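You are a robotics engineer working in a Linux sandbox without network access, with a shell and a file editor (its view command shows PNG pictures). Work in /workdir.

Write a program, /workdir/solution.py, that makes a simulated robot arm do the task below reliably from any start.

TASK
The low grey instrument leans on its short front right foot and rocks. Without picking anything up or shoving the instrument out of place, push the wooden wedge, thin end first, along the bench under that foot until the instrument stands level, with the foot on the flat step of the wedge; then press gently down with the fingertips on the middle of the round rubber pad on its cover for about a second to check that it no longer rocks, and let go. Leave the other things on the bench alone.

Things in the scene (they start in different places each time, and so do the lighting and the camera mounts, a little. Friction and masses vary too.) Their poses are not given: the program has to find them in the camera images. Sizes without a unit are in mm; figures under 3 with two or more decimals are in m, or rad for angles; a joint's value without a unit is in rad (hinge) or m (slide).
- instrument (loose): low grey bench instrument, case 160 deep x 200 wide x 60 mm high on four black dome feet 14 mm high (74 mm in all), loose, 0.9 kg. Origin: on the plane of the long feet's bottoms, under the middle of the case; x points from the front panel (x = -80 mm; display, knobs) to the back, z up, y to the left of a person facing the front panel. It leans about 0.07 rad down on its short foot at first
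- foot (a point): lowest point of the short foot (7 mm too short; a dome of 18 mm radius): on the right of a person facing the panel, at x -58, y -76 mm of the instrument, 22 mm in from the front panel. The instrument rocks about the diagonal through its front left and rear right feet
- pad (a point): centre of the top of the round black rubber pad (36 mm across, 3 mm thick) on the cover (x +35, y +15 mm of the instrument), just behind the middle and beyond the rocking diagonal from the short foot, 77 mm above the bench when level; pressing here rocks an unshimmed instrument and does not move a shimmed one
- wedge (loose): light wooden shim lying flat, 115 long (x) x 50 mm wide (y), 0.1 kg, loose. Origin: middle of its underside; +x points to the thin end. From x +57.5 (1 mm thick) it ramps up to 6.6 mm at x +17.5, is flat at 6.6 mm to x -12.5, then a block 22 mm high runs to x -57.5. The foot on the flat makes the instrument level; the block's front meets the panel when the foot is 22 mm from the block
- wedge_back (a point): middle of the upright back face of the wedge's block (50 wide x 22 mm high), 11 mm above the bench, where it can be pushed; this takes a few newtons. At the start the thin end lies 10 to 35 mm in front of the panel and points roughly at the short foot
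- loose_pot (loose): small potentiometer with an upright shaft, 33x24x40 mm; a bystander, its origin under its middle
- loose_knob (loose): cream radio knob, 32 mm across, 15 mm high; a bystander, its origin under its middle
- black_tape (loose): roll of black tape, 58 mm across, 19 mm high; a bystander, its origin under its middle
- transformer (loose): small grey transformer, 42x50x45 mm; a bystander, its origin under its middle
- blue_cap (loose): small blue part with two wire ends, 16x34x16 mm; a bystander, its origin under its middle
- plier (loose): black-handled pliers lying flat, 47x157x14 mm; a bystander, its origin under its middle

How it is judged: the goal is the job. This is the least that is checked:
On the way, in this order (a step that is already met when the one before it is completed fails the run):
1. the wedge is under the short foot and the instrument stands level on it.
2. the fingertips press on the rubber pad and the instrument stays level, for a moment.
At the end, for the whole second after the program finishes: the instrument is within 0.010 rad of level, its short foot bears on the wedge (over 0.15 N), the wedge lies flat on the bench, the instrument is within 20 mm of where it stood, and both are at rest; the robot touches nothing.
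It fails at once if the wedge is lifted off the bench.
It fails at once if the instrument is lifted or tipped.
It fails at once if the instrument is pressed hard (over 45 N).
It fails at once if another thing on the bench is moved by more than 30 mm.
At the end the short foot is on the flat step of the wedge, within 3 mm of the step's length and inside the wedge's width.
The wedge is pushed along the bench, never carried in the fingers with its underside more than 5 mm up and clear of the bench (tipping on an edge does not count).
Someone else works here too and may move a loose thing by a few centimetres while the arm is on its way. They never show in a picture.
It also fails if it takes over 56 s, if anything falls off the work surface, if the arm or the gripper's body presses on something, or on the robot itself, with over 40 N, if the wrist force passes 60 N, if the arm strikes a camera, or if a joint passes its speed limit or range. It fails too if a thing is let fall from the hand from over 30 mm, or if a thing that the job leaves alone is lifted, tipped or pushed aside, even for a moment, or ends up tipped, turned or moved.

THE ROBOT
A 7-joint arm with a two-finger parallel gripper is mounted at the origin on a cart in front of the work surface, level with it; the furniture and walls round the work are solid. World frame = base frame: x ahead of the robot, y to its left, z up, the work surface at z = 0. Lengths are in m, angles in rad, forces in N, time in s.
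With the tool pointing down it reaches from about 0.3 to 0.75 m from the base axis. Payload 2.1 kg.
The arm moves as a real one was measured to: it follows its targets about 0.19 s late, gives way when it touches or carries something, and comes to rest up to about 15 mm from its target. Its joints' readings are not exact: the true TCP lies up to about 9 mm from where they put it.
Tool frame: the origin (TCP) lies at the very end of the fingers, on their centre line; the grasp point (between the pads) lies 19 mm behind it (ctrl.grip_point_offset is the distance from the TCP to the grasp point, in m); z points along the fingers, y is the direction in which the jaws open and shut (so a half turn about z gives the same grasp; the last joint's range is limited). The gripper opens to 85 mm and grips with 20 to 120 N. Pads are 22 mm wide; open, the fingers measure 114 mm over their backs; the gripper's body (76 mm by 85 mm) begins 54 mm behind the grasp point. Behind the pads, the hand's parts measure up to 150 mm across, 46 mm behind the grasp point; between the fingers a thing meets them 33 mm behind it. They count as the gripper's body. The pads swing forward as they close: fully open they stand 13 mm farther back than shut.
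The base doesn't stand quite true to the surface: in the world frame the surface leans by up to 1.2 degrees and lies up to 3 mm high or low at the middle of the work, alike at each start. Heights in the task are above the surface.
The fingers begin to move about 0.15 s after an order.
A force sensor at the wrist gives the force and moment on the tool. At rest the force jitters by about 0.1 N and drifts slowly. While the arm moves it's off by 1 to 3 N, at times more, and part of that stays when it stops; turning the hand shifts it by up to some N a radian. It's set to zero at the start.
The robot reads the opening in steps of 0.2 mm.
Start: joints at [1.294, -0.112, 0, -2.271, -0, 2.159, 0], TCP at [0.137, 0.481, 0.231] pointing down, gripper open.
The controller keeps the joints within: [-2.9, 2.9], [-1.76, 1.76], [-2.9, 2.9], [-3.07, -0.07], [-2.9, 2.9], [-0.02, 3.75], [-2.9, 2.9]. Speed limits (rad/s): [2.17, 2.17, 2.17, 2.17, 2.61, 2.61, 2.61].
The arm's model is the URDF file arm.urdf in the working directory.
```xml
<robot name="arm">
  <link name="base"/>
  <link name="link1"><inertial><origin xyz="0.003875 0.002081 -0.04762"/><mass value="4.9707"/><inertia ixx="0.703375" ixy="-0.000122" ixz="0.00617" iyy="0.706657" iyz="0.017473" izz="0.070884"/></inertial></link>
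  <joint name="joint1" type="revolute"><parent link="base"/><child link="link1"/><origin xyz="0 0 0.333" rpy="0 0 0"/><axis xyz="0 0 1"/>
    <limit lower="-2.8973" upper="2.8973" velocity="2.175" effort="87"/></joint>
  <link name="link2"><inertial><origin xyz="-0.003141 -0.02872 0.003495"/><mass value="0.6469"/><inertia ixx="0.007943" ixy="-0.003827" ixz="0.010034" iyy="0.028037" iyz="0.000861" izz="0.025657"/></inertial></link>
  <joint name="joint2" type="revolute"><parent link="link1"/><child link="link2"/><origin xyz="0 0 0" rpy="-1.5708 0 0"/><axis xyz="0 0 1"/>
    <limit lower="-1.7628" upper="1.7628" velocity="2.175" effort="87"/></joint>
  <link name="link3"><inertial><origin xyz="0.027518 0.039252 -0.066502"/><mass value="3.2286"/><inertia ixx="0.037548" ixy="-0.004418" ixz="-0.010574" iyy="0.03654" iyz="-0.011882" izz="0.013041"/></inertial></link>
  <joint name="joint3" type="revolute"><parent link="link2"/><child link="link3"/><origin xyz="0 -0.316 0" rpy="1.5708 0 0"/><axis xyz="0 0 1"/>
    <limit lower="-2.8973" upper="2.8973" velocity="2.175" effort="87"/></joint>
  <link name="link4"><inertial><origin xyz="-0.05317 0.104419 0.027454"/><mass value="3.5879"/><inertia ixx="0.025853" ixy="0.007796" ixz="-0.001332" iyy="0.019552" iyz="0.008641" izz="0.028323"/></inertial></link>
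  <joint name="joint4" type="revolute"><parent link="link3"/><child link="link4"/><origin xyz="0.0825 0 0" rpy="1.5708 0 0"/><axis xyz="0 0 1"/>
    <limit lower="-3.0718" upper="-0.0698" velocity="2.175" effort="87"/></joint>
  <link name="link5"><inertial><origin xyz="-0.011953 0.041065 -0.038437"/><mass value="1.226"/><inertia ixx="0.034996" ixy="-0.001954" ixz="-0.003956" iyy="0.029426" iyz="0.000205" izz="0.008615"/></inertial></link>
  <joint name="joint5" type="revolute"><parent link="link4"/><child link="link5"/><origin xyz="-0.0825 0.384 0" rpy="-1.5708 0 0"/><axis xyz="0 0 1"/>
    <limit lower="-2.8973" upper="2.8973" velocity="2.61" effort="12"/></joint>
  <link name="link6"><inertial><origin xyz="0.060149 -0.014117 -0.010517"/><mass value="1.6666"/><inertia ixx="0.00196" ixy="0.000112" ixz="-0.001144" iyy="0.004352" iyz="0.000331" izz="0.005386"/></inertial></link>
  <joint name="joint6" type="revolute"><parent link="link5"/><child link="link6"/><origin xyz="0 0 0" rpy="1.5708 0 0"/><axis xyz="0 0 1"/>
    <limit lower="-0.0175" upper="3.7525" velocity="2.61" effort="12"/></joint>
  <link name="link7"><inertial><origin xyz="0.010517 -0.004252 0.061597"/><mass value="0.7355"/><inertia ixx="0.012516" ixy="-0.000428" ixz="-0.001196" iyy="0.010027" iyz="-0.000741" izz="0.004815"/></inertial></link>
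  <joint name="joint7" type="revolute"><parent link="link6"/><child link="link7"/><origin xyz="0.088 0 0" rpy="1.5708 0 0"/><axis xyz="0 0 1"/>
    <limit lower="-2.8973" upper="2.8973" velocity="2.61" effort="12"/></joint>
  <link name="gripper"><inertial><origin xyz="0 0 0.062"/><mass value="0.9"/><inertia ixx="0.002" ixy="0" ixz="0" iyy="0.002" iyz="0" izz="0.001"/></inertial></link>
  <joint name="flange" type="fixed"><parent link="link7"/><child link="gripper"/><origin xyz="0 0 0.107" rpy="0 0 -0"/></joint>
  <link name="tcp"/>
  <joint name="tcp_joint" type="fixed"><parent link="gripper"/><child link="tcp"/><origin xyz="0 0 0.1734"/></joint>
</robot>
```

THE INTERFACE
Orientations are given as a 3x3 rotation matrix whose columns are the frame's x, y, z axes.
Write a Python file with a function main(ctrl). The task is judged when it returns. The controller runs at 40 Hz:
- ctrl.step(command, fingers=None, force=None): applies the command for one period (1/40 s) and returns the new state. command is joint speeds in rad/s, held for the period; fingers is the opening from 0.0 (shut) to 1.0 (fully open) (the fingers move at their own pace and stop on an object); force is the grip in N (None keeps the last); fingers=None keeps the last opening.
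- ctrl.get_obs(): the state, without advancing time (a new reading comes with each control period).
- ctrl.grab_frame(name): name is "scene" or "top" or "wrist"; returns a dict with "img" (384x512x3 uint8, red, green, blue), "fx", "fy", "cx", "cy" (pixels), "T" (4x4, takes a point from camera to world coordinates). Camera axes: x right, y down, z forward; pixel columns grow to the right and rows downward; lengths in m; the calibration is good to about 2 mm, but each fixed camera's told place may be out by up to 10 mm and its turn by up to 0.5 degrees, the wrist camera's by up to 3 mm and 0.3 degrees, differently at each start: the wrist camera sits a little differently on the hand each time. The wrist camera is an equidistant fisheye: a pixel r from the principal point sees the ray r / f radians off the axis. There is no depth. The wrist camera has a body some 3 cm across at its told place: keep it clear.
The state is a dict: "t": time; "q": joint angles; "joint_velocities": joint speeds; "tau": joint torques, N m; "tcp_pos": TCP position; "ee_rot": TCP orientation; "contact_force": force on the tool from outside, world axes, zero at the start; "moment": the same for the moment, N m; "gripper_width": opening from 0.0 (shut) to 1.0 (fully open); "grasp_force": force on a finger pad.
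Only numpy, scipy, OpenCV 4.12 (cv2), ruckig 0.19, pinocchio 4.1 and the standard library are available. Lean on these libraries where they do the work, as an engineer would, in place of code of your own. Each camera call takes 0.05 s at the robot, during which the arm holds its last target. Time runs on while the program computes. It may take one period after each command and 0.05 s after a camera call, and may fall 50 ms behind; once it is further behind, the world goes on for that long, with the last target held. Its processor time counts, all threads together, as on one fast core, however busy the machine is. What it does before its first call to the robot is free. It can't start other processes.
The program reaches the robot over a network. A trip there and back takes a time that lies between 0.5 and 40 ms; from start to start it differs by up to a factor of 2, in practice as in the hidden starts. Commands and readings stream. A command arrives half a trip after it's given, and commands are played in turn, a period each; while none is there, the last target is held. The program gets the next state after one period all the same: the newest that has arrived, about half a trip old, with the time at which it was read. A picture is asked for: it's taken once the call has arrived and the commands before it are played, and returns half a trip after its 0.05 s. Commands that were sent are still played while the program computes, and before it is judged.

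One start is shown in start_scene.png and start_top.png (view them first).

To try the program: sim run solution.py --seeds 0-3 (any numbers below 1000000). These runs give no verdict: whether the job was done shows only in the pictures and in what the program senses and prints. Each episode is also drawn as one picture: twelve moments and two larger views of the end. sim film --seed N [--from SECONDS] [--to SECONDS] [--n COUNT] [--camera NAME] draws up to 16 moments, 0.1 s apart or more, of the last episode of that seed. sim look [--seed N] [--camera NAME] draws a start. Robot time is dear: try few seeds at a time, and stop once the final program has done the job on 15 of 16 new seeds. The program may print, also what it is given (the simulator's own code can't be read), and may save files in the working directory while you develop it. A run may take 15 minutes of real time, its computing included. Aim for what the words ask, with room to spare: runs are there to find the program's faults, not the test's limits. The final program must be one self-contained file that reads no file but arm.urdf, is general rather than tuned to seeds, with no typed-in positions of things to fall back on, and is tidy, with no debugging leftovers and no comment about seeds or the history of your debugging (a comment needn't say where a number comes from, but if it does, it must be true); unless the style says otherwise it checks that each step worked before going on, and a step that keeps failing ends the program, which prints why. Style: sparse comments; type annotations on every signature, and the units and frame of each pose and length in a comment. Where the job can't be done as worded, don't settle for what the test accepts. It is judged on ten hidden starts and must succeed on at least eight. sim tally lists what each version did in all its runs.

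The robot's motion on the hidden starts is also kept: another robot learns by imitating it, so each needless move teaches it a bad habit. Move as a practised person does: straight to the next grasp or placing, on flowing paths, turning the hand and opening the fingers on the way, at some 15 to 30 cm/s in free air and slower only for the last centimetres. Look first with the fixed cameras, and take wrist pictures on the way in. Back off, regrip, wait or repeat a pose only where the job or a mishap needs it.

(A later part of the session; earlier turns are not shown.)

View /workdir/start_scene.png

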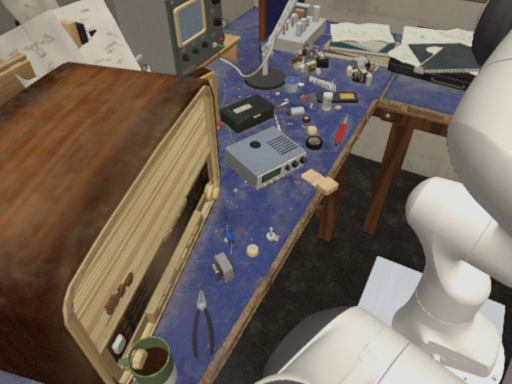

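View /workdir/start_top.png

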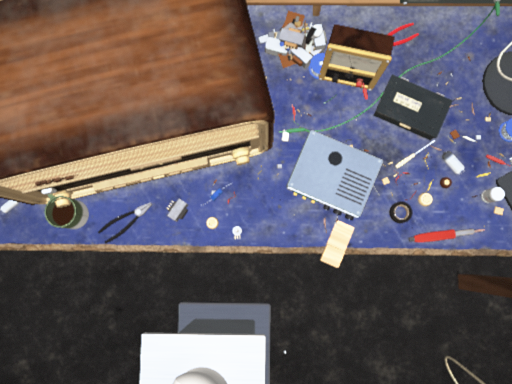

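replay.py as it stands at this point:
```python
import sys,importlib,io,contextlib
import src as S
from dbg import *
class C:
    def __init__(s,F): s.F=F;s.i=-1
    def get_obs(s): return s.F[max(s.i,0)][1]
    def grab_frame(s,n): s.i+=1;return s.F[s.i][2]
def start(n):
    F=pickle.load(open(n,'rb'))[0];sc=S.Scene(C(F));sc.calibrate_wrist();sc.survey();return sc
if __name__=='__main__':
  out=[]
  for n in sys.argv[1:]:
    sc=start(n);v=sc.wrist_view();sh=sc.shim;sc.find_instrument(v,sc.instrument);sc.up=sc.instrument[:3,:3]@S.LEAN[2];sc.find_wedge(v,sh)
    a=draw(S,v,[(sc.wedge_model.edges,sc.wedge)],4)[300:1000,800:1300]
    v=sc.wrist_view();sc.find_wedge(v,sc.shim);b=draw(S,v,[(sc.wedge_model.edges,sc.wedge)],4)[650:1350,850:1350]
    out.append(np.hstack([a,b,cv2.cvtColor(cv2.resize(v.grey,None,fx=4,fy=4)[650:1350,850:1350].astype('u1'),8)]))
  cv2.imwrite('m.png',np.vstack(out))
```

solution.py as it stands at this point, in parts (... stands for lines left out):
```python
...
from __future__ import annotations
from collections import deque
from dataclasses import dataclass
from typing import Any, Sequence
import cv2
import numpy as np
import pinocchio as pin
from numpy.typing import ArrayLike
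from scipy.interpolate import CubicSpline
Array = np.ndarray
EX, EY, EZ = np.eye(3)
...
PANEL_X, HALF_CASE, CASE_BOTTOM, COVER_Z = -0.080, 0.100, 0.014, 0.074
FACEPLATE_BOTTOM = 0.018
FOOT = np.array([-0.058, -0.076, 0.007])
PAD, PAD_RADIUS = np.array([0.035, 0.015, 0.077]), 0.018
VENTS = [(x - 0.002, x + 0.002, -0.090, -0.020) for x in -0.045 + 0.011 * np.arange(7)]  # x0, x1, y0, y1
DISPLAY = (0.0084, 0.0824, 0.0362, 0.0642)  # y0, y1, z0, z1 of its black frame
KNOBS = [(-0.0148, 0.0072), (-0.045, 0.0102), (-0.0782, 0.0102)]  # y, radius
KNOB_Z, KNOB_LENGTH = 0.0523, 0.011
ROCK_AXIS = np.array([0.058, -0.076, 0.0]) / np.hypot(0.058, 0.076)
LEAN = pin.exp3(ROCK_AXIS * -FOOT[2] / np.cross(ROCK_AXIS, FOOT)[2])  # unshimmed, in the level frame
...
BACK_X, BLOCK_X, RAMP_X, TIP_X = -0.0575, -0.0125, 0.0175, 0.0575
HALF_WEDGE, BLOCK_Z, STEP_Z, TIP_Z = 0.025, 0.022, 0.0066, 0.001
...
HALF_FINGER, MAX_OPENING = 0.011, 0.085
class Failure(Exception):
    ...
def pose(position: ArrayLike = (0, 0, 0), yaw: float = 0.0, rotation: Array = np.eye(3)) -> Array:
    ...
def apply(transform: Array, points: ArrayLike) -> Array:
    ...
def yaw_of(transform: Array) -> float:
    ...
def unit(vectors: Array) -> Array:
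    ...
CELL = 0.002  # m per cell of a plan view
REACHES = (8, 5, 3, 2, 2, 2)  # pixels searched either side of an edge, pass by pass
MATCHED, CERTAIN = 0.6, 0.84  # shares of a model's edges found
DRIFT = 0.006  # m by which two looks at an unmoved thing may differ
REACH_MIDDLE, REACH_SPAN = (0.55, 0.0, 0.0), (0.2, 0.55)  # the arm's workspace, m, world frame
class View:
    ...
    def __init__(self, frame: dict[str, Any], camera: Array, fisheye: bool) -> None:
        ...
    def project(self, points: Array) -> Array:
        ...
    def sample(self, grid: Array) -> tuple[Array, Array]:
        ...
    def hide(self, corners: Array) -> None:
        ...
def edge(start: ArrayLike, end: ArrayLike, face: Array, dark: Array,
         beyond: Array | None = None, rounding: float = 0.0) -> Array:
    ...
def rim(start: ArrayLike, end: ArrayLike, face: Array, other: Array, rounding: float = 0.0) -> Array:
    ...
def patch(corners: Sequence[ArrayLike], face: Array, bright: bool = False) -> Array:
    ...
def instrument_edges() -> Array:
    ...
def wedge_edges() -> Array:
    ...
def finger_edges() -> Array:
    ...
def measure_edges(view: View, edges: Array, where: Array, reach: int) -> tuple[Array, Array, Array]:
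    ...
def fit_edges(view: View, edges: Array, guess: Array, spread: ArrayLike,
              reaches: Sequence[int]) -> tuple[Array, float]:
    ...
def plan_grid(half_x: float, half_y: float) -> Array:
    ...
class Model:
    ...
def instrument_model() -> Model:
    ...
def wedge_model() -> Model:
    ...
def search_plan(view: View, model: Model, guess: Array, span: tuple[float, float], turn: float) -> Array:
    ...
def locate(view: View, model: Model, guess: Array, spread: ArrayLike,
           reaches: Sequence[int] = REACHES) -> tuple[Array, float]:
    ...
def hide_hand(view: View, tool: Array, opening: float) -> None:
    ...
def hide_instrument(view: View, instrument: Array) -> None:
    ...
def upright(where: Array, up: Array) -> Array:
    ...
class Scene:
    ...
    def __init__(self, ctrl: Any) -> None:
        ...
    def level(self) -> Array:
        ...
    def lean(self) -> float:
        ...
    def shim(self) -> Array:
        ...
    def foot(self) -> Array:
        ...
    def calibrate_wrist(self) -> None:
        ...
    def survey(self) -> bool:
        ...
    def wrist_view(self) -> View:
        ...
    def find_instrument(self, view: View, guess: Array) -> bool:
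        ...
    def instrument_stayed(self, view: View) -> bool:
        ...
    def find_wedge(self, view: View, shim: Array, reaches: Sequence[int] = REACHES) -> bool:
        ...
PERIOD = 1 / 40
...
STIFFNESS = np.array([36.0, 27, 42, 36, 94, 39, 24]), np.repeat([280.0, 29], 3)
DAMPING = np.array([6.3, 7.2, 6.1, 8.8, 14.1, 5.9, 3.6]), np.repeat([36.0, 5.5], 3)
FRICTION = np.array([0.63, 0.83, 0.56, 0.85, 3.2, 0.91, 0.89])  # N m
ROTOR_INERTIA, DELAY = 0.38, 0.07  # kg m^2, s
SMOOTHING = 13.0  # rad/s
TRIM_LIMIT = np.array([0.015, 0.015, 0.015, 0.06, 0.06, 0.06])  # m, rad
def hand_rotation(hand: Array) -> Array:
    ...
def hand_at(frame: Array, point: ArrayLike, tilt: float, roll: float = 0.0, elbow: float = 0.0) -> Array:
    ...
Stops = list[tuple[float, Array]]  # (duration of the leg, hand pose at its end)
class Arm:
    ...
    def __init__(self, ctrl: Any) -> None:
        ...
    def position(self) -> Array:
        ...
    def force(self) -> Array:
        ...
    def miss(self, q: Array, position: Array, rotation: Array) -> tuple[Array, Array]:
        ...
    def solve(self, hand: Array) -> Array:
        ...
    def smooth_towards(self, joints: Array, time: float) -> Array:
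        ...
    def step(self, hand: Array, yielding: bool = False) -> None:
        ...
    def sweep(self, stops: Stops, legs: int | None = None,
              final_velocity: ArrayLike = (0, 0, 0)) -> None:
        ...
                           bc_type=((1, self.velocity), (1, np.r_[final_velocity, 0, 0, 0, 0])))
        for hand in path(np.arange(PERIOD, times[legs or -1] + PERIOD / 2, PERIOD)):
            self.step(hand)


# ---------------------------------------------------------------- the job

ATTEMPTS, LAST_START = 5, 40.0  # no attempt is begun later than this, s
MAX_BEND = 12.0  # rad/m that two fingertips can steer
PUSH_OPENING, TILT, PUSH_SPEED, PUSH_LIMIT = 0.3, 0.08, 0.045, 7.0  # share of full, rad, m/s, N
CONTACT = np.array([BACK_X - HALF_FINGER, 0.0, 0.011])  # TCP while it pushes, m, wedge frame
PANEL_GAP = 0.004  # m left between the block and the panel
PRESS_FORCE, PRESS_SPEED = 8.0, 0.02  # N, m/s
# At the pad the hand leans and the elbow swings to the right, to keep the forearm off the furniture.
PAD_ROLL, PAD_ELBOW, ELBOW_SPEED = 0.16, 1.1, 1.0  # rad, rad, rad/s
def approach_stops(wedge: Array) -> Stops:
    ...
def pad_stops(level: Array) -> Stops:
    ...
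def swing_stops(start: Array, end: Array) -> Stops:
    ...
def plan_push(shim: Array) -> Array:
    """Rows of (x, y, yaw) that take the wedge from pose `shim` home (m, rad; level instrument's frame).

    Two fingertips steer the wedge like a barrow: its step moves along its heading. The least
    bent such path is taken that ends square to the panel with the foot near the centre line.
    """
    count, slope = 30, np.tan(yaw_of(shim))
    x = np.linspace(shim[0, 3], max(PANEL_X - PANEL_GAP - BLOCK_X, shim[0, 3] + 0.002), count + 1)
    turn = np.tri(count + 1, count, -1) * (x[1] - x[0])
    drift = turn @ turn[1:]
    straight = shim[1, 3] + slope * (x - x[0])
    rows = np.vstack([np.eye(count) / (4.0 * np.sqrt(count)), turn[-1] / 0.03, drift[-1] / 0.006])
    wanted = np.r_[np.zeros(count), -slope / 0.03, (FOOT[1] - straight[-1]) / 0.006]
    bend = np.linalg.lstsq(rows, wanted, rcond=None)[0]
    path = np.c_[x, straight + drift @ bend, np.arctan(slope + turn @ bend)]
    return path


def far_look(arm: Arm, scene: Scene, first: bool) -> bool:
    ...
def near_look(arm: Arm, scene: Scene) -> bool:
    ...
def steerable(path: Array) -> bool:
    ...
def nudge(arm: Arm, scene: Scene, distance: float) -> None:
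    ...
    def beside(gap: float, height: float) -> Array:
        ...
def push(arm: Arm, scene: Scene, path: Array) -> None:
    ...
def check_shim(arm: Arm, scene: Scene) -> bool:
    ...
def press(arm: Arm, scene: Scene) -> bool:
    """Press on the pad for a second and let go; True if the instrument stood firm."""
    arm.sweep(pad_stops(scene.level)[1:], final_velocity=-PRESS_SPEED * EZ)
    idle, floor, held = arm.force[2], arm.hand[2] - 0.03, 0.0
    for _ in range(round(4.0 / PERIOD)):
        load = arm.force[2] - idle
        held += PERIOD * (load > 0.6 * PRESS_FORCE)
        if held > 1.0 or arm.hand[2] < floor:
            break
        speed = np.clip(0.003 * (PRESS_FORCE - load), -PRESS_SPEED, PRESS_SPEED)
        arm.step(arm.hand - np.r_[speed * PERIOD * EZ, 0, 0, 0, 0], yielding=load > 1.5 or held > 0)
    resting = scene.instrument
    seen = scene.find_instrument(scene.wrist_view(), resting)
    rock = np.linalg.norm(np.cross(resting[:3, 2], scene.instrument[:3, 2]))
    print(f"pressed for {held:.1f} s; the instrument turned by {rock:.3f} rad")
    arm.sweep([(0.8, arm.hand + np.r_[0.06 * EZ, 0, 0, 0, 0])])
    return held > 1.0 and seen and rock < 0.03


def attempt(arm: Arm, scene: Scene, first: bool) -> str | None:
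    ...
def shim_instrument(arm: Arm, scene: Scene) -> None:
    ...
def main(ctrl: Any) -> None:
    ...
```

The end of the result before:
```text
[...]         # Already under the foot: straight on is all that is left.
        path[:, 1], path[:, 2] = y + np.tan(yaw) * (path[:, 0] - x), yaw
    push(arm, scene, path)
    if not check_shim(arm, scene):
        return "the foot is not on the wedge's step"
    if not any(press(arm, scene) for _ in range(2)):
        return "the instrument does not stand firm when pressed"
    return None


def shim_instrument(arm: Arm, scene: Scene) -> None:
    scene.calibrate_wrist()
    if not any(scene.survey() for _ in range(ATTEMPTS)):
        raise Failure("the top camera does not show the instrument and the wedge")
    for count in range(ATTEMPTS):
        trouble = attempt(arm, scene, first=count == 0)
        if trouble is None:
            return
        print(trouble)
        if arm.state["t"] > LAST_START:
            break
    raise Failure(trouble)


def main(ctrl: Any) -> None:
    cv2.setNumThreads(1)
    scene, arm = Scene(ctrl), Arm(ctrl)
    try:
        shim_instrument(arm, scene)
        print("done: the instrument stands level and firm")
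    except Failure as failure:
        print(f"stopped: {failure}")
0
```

```bash
cd /workdir; python - <<'E'
import solution as S,numpy as np
for gap in (10,22,35):
  for tip in (-16,-8,0,8,16):
    r=[]
    for yaw in (-.25,-.17,0,.17,.25):
        x=-.08-gap*1e-3-.0575*np.cos(yaw);y=-.076+tip*1e-3-.0575*np.sin(yaw);p=S.plan_push(S.pose((x,y,0),yaw));X,Y,W=p.T
        a=(S.FOOT[1]-Y)*np.cos(W)-(S.FOOT[0]-X)*np.sin(W);u=X+S.TIP_X>S.FOOT[0]-.006
        r.append(f"{abs(np.diff(W)/np.diff(X)).max():5.1f}/{abs(a[u]).max()*1e3:2.0f}{' ' if S.steerable(p) else '*'}")
    print(gap,tip,*r)
E
```

```text
10 -16   9.0/ 9    9.0/ 7    8.8/ 7   12.8/ 9*  14.8/10*
10 -8   4.8/ 7    4.7/ 5    4.4/ 3    8.4/ 5   10.4/ 6 
10 0   6.1/ 5    4.1/ 3    0.0/ 0    4.1/ 3    6.1/ 5 
10 8  10.4/ 6    8.4/ 5    4.4/ 3    4.7/ 5    4.8/ 7 
10 16  14.8/10*  12.8/ 9*   8.8/ 7    9.0/ 7    9.0/ 9 
22 -16   8.9/ 6    8.7/ 4    8.2/ 5   11.3/ 6   12.9/ 6*
22 -8   5.0/ 6    4.7/ 4    4.1/ 2    7.3/ 4    8.8/ 5 
22 0   4.7/ 6    3.2/ 4    0.0/ 0    3.2/ 4    4.7/ 6 
22 8   8.8/ 5    7.3/ 4    4.1/ 2    4.7/ 4    5.0/ 6 
22 16  12.9/ 6*  11.3/ 6    8.2/ 5    8.7/ 4    8.9/ 6 
35 -16   8.5/ 3    8.1/ 3    7.2/ 3    9.5/ 6   10.6/ 7 
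35 -8   5.0/ 4    4.6/ 2    3.6/ 2    5.9/ 4    7.0/ 6 
35 0   3.4/ 5    2.3/ 3    0.0/ 0    2.3/ 3    3.4/ 5 
35 8   7.0/ 6    5.9/ 4    3.6/ 2    4.6/ 2    5.0/ 4 
35 16  10.6/ 7    9.5/ 6    7.2/ 3    8.1/ 3    8.5/ 3
```

```bash
cd /workdir; python - <<'E'
s=open('solution.py').read()
def R(a,b):
    global s
    assert a in s,a
    s=s.replace(a,b)
R('''    rows = np.vstack([np.eye(count) / (4.0 * np.sqrt(count)), turn[-1] / 0.03, drift[-1] / 0.006])
    wanted = np.r_[np.zeros(count), -slope / 0.03, (FOOT[1] - straight[-1]) / 0.006]
    bend = np.linalg.lstsq(rows, wanted, rcond=None)[0]
    path = np.c_[x, straight + drift @ bend, np.arctan(slope + turn @ bend)]
    return path
''','''    rows = np.vstack([np.eye(count), turn[-1], drift[-1]])
    wanted = np.r_[np.zeros(count), -slope, FOOT[1] - straight[-1]]
    slack = np.r_[np.full(count, 4.0 * np.sqrt(count)), 0.03, 0.0075]  # rad/m, rad, m
    bend = np.linalg.lstsq(rows / slack[:, None], wanted / slack, rcond=None)[0]
    return np.c_[x, straight + drift @ bend, np.arctan(slope + turn @ bend)]
''')
R("rock < 0.03","rock < 0.02")
R("ATTEMPTS, LAST_START = 5, 40.0  # no attempt is begun later than this, s","ATTEMPTS = 5\nLAST_START = 40.0  # s; no attempt is begun later")
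open('solution.py','w').write(s)
E
sed -n 298,425p solution.py; sim run solution.py --seeds 200-205
```

```text
    """Where the instrument and the wedge are believed to be, and the cameras that tell."""

    def __init__(self, ctrl: Any) -> None:
        self.ctrl = ctrl
        self.instrument_model, self.wedge_model = instrument_model(), wedge_model()
        self.instrument, self.wedge = np.eye(4), np.eye(4)
        self.up = EZ  # the bench's normal, world frame
        self.untouched = True  # the short foot is still on the bench
        self.mount = self.told_mount = np.eye(4)  # wrist camera's pose in the tool frame

    @property
    def level(self) -> Array:
        """The pose that the instrument has when it stands level."""
        return upright(self.instrument, self.up)

    @property
    def lean(self) -> float:
        return float(np.arccos(min(1.0, self.instrument[:3, 2] @ self.up)))

    @property
    def shim(self) -> Array:
        """The wedge's pose in the level instrument's frame."""
        return np.linalg.inv(self.level) @ self.wedge

    @property
    def foot(self) -> Array:
        """The short foot in the wedge frame, m."""
        return apply(np.linalg.inv(self.shim), FOOT)

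    def calibrate_wrist(self) -> None:
        """Find how the wrist camera sits on the hand from the open fingers; the arm must be still."""
        state, frame = self.ctrl.get_obs(), self.ctrl.grab_frame("wrist")
        self.mount = self.told_mount = np.linalg.inv(pose(state["tcp_pos"], rotation=state["ee_rot"])) @ frame["T"]
        view = View(frame, self.told_mount, fisheye=True)
        hand, share = fit_edges(view, finger_edges(), np.eye(4), [0.003] * 6, (9, 7, 5, 3, 2, 2))
        if share > MATCHED and np.linalg.norm(hand[:3, 3]) < 0.006:
            self.mount = np.linalg.inv(hand) @ self.told_mount

    def survey(self) -> bool:
        """Find both things, anywhere in reach, with the top camera."""
        frame = self.ctrl.grab_frame("top")
        view = View(frame, frame["T"], fisheye=False)
        guess = search_plan(view, self.instrument_model, pose(REACH_MIDDLE), REACH_SPAN, 1.4)
        found, share = fit_edges(view, self.instrument_model.edges, guess @ pose(rotation=LEAN),
                                 (0.01, 0.01, 0.002, 0.005, 0.005, 0.1), (2, 2, 1, 1))
        if share <= MATCHED:
            return False
        self.instrument = found
        return self.find_wedge(view, pose((PANEL_X - 0.022 - TIP_X, FOOT[1], 0)), (3, 2, 2))

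    def wrist_view(self) -> View:
        frame = self.ctrl.grab_frame("wrist")
        tool = frame["T"] @ np.linalg.inv(self.told_mount)
        view = View(frame, tool @ self.mount, fisheye=True)
        hide_hand(view, tool, self.ctrl.get_obs()["gripper_width"])
        return view

    def find_instrument(self, view: View, guess: Array) -> bool:
        found, share = locate(view, self.instrument_model, guess, (0.01, 0.01, 0.01, 0.03, 0.03, 0.1))
        if share > MATCHED:
            self.instrument = found
        return share > MATCHED

    def instrument_stayed(self, view: View) -> bool:
        """Whether the part of the instrument that shows is still where it was."""
        found, share = fit_edges(view, self.instrument_model.edges, self.instrument,
                                 (0.002, 0.002, 0.001, 0.003, 0.003, 0.005), (6, 4, 2, 2))
        return share > MATCHED and np.linalg.norm(apply(found, FOOT) - apply(self.instrument, FOOT)) < DRIFT

    def find_wedge(self, view: View, shim: Array, reaches: Sequence[int] = REACHES) -> bool:
        """`shim` is where the wedge is expected, in the level instrument's frame."""
        hide_instrument(view, self.instrument)
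        guess = self.level @ pose((shim[0, 3], shim[1, 3], 0), yaw_of(shim))
        found, share = locate(view, self.wedge_model, guess, (0.01, 0.01, 0.001, 0.003, 0.003, 0.1), reaches)
        if share > MATCHED:
            self.wedge = found
        return share > MATCHED


# ---------------------------------------------------------------- motion
# A hand pose is (x, y, z, heading, tilt, roll, elbow): the TCP in the world frame in m; in rad, the
# direction of the tool's x axis about the vertical, how far the fingers slant that way and to the
# left of it, and how far the elbow (joint 3) swings out to the right.

PERIOD = 1 / 40
# The arm's servo as fitted to recorded motion: per joint, then for the TCP's travel and turn (SI).
STIFFNESS = np.array([36.0, 27, 42, 36, 94, 39, 24]), np.repeat([280.0, 29], 3)
DAMPING = np.array([6.3, 7.2, 6.1, 8.8, 14.1, 5.9, 3.6]), np.repeat([36.0, 5.5], 3)
FRICTION = np.array([0.63, 0.83, 0.56, 0.85, 3.2, 0.91, 0.89])  # N m
ROTOR_INERTIA, DELAY = 0.38, 0.07  # kg m^2, s
SMOOTHING = 13.0  # rad/s
TRIM_LIMIT = np.array([0.015, 0.015, 0.015, 0.06, 0.06, 0.06])  # m, rad


def hand_rotation(hand: Array) -> Array:
    return pin.exp3(EZ * hand[3]) @ pin.exp3(-EY * hand[4]) @ pin.exp3(EX * hand[5]) @ np.diag([1.0, -1.0, -1.0])


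def hand_at(frame: Array, point: ArrayLike, tilt: float, roll: float = 0.0, elbow: float = 0.0) -> Array:
    """Hand pose at a point (m) of `frame`, heading along its x axis."""
    return np.r_[apply(frame, point), yaw_of(frame), tilt, roll, elbow]


Stops = list[tuple[float, Array]]  # (duration of the leg, hand pose at its end)


class Arm:
    """Streams hand poses to the robot, making up for its soft servo and its friction."""

    def __init__(self, ctrl: Any) -> None:
        self.ctrl = ctrl
        self.model = pin.buildModelFromUrdf("arm.urdf")
        self.data, self.tcp = self.model.createData(), self.model.getFrameId("tcp")
        self.state = ctrl.get_obs()
        self.hand = np.r_[self.state["tcp_pos"], yaw_of(self.state["ee_rot"]), 0.0, 0.0, 0.0]
        self.velocity = np.zeros(7)
        self.joints, self.smooth, self.target = (np.array(self.state["q"]) for _ in range(3))
        self.rate, self.drag, self.lead = np.zeros((3, 7))
        self.times, self.history = deque([self.state["t"]], 8), deque([self.smooth], 8)
        self.trim = np.zeros(6)  # m and rad, world axes
        self.fingers = 1.0

    @property
    def position(self) -> Array:
        return np.asarray(self.state["tcp_pos"])

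    @property
    def force(self) -> Array:
seed 200: ran (42.54 s, 0.14 s of it while the program computed)
  peaks (forces smoothed over 0.04 s; joint_speed as a share of its limit): {'wrist_N': 7.32, 'joint_speed': 0.47}
  printed:
    the foot is not on the wedge's step
    the foot is not on the wedge's step
    the foot is not on the wedge's step
    the foot is not on the wedge's step
    the foot is not on the wedge's step
    stopped: the foot is not on the wedge's step
seed 201: ran (2.32 s, 0.57 s of it while the program computed)
  peaks (forces smoothed over 0.04 s; joint_speed as a share of its limit): {'wrist_N': 0.03, 'joint_speed': 0.0}
  printed:
    stopped: the top camera does not show the instrument and the wedge
seed 202: ran (16.13 s, 0.13 s of it while the program computed)
  peaks (forces smoothed over 0.04 s; joint_speed as a share of its limit): {'wrist_N': 9.58, 'joint_speed': 0.46}
  printed:
    foot at x 12.9, y -3.3 mm on the wedge; lean 0.012 rad
    pressed for 1.0 s; the instrument turned by 0.007 rad
    done: the instrument stands level and firm
seed 203: ran (15.82 s, 0.16 s of it while the program computed)
  peaks (forces smoothed over 0.04 s; joint_speed as a share of its limit): {'wrist_N': 9.21, 'joint_speed': 0.47}
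  printed:
    foot at x 12.8, y -4.2 mm on the wedge; lean 0.001 rad
    pressed for 1.0 s; the instrument turned by 0.006 rad
    done: the instrument stands level and firm
seed 204: ran (15.97 s, 0.13 s of it while the program computed)
  peaks (forces smoothed over 0.04 s; joint_speed as a share of its limit): {'wrist_N': 10.99, 'joint_speed': 0.46}
  printed:
    foot at x 11.4, y 3.1 mm on the wedge; lean 0.007 rad
    pressed for 1.0 s; the instrument turned by 0.008 rad
    done: the instrument stands level and firm
seed 205: ran (21.72 s, 0.12 s of it while the program computed)
  peaks (forces smoothed over 0.04 s; joint_speed as a share of its limit): {'wrist_N': 8.43, 'joint_speed': 0.47}
  printed:
    the wedge lay too far to the side to be steered in
    foot at x 12.5, y 2.2 mm on the wedge; lean 0.003 rad
    pressed for 1.0 s; the instrument turned by 0.005 rad
    done: the instrument stands level and firm
seed 200 drawn, picture: /workdir/pics/film_23_200.png
seed 202 drawn, picture: /workdir/pics/film_23_202.png
seed 203 drawn, picture: /workdir/pics/film_23_203.png
seed 204 drawn, picture: /workdir/pics/film_23_204.png
seed 205 drawn, picture: /workdir/pics/film_23_205.png
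6 run
```

```bash
cd /workdir; cat > grab.py <<'E'
import numpy as np,pickle
def main(ctrl):
    o=ctrl.get_obs();F=[(n,o,ctrl.grab_frame(n)) for n in ('wrist','top')]
    pickle.dump((F,),open('data/s_201.pkl','wb'))
E
sim run grab.py --seeds 201 | head -2; sed 's/^ATTEMPTS = 5/ATTEMPTS = 1/' solution.py | cat - wrap.py > dev.py; sim run dev.py --seeds 200; sim look --seed 201 --camera top;  sim film --seed 205 --from 0 --to 13 --n 12 --camera top
```

View /workdir/pics/film_23_200.png

```text
seed 201: ran (1.45 s)
  peaks (forces smoothed over 0.04 s; joint_speed as a share of its limit): {'wrist_N': 0.03, 'joint_speed': 0.0}
seed 200: ran (12.17 s, 0.2 s of it while the program computed)
  peaks (forces smoothed over 0.04 s; joint_speed as a share of its limit): {'wrist_N': 3.56, 'joint_speed': 0.47}
  printed:
    the foot is not on the wedge's step
    stopped: the foot is not on the wedge's step
    data/r_333863.pkl
seed 200 drawn, picture: /workdir/pics/film_25_200.png
1 run
picture: /workdir/pics/look_47.png
picture: /workdir/pics/part_1_205.png
```

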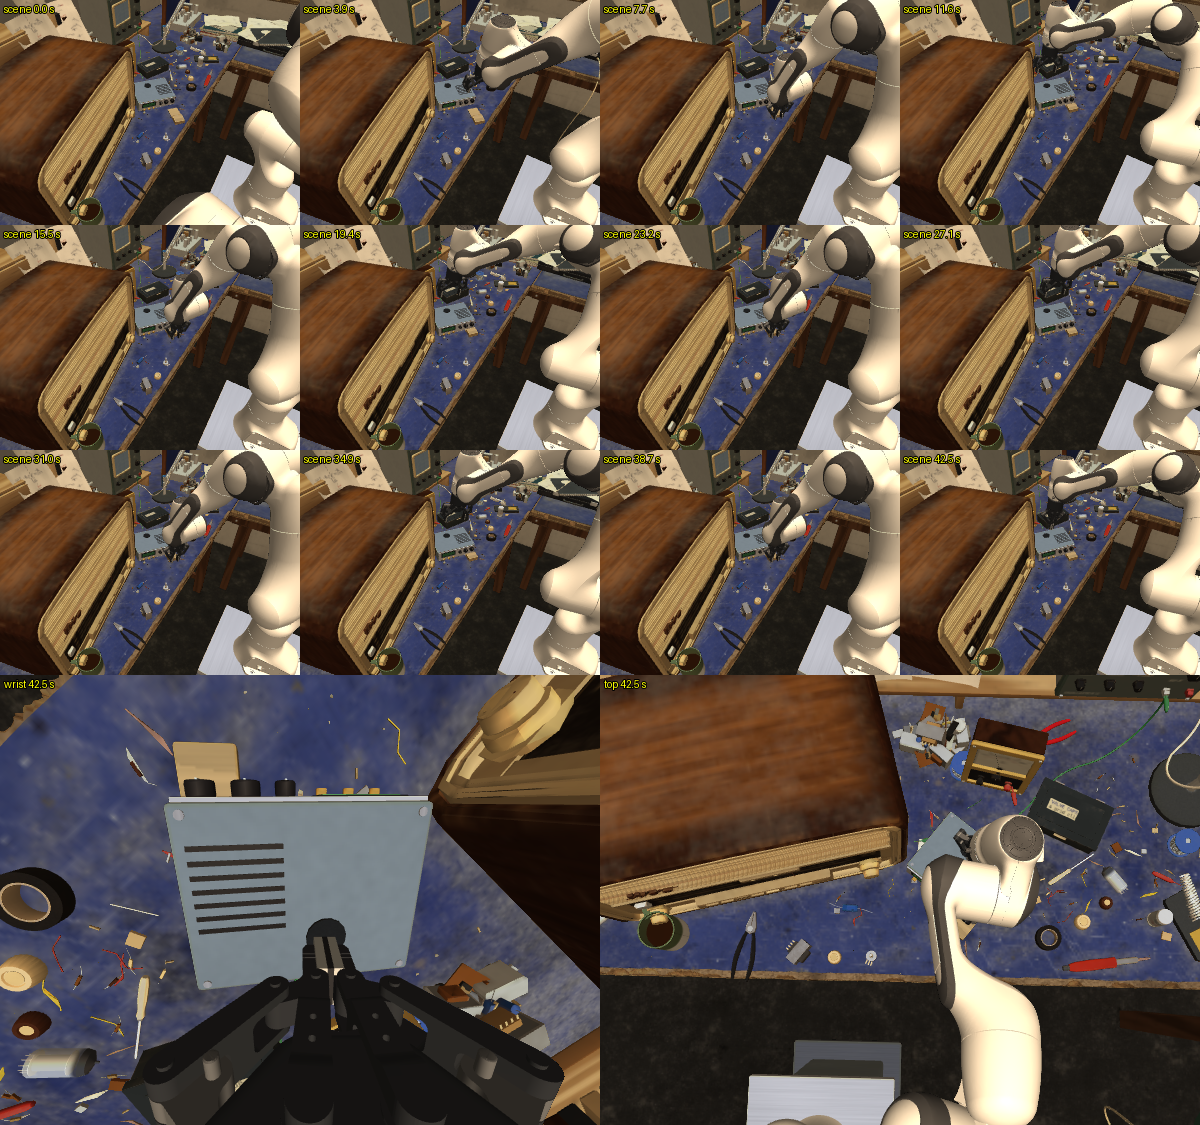

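```bash
cd /workdir; cat > t13.py <<'E'
from replay import *
sc=start('data/r_333863.pkl');v=sc.wrist_view();sh=sc.shim;sc.find_instrument(v,sc.instrument);sc.up=sc.instrument[:3,:3]@S.LEAN[2];sc.find_wedge(v,sh)
sc.wrist_view();v=sc.wrist_view();E=sc.instrument_model.edges
T,sh=S.locate(v,sc.instrument_model,sc.level,(0.01, 0.01, 0.01, 0.03, 0.03, 0.1));a=draw(S,v,[(E,T)])[:,200:]
sc.find_instrument(v,sc.level);sc.find_wedge(v,S.pose((-.0705,-.078,0)))
sc=start('data/s_201.pkl');f=sc.ctrl.F[1][2];v=S.View(f,f['T'],False)
b=draw(S,v,[(E,sc.instrument),(sc.wedge_model.edges,sc.wedge)],4)[300:1068,1000:1800]
cv2.imwrite('m.png',np.hstack([a,b]))
E
python t13.py
```

View /workdir/m.png

View /workdir/pics/part_1_205.png

```text
mount [-0.  0.  0.] 1.0
top 0.88
0.14 wedge [ 438.5 -262.5    1. ] [  -0.   -0. -751.] 1.0 rel [-157.5  -73.7    0.1] -0.057
4.25 inst [ 618.5 -305.3    5. ] [  41.  -88. -692.] 0.97 rel [8.3 8.5 4.1] 0.002
4.25 wedge [ 449.2 -261.2    1.5] [  -3.  -29. -751.] 1.0 rel [-158.7  -73.9    0.5] -0.06
10.82 inst [ 617.8 -306.2    3.8] [   2.  -34. -689.] 0.58 rel [-0.  -1.1 -1.3] 0.002
10.82 wedge [ 514.1 -318.5    3.5] [  -5.  -28. -697.] 1.0 rel [-72.1 -76.8   0.1] -0.007
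mount [0. 0. 0.] 0.93
top 0.48
```

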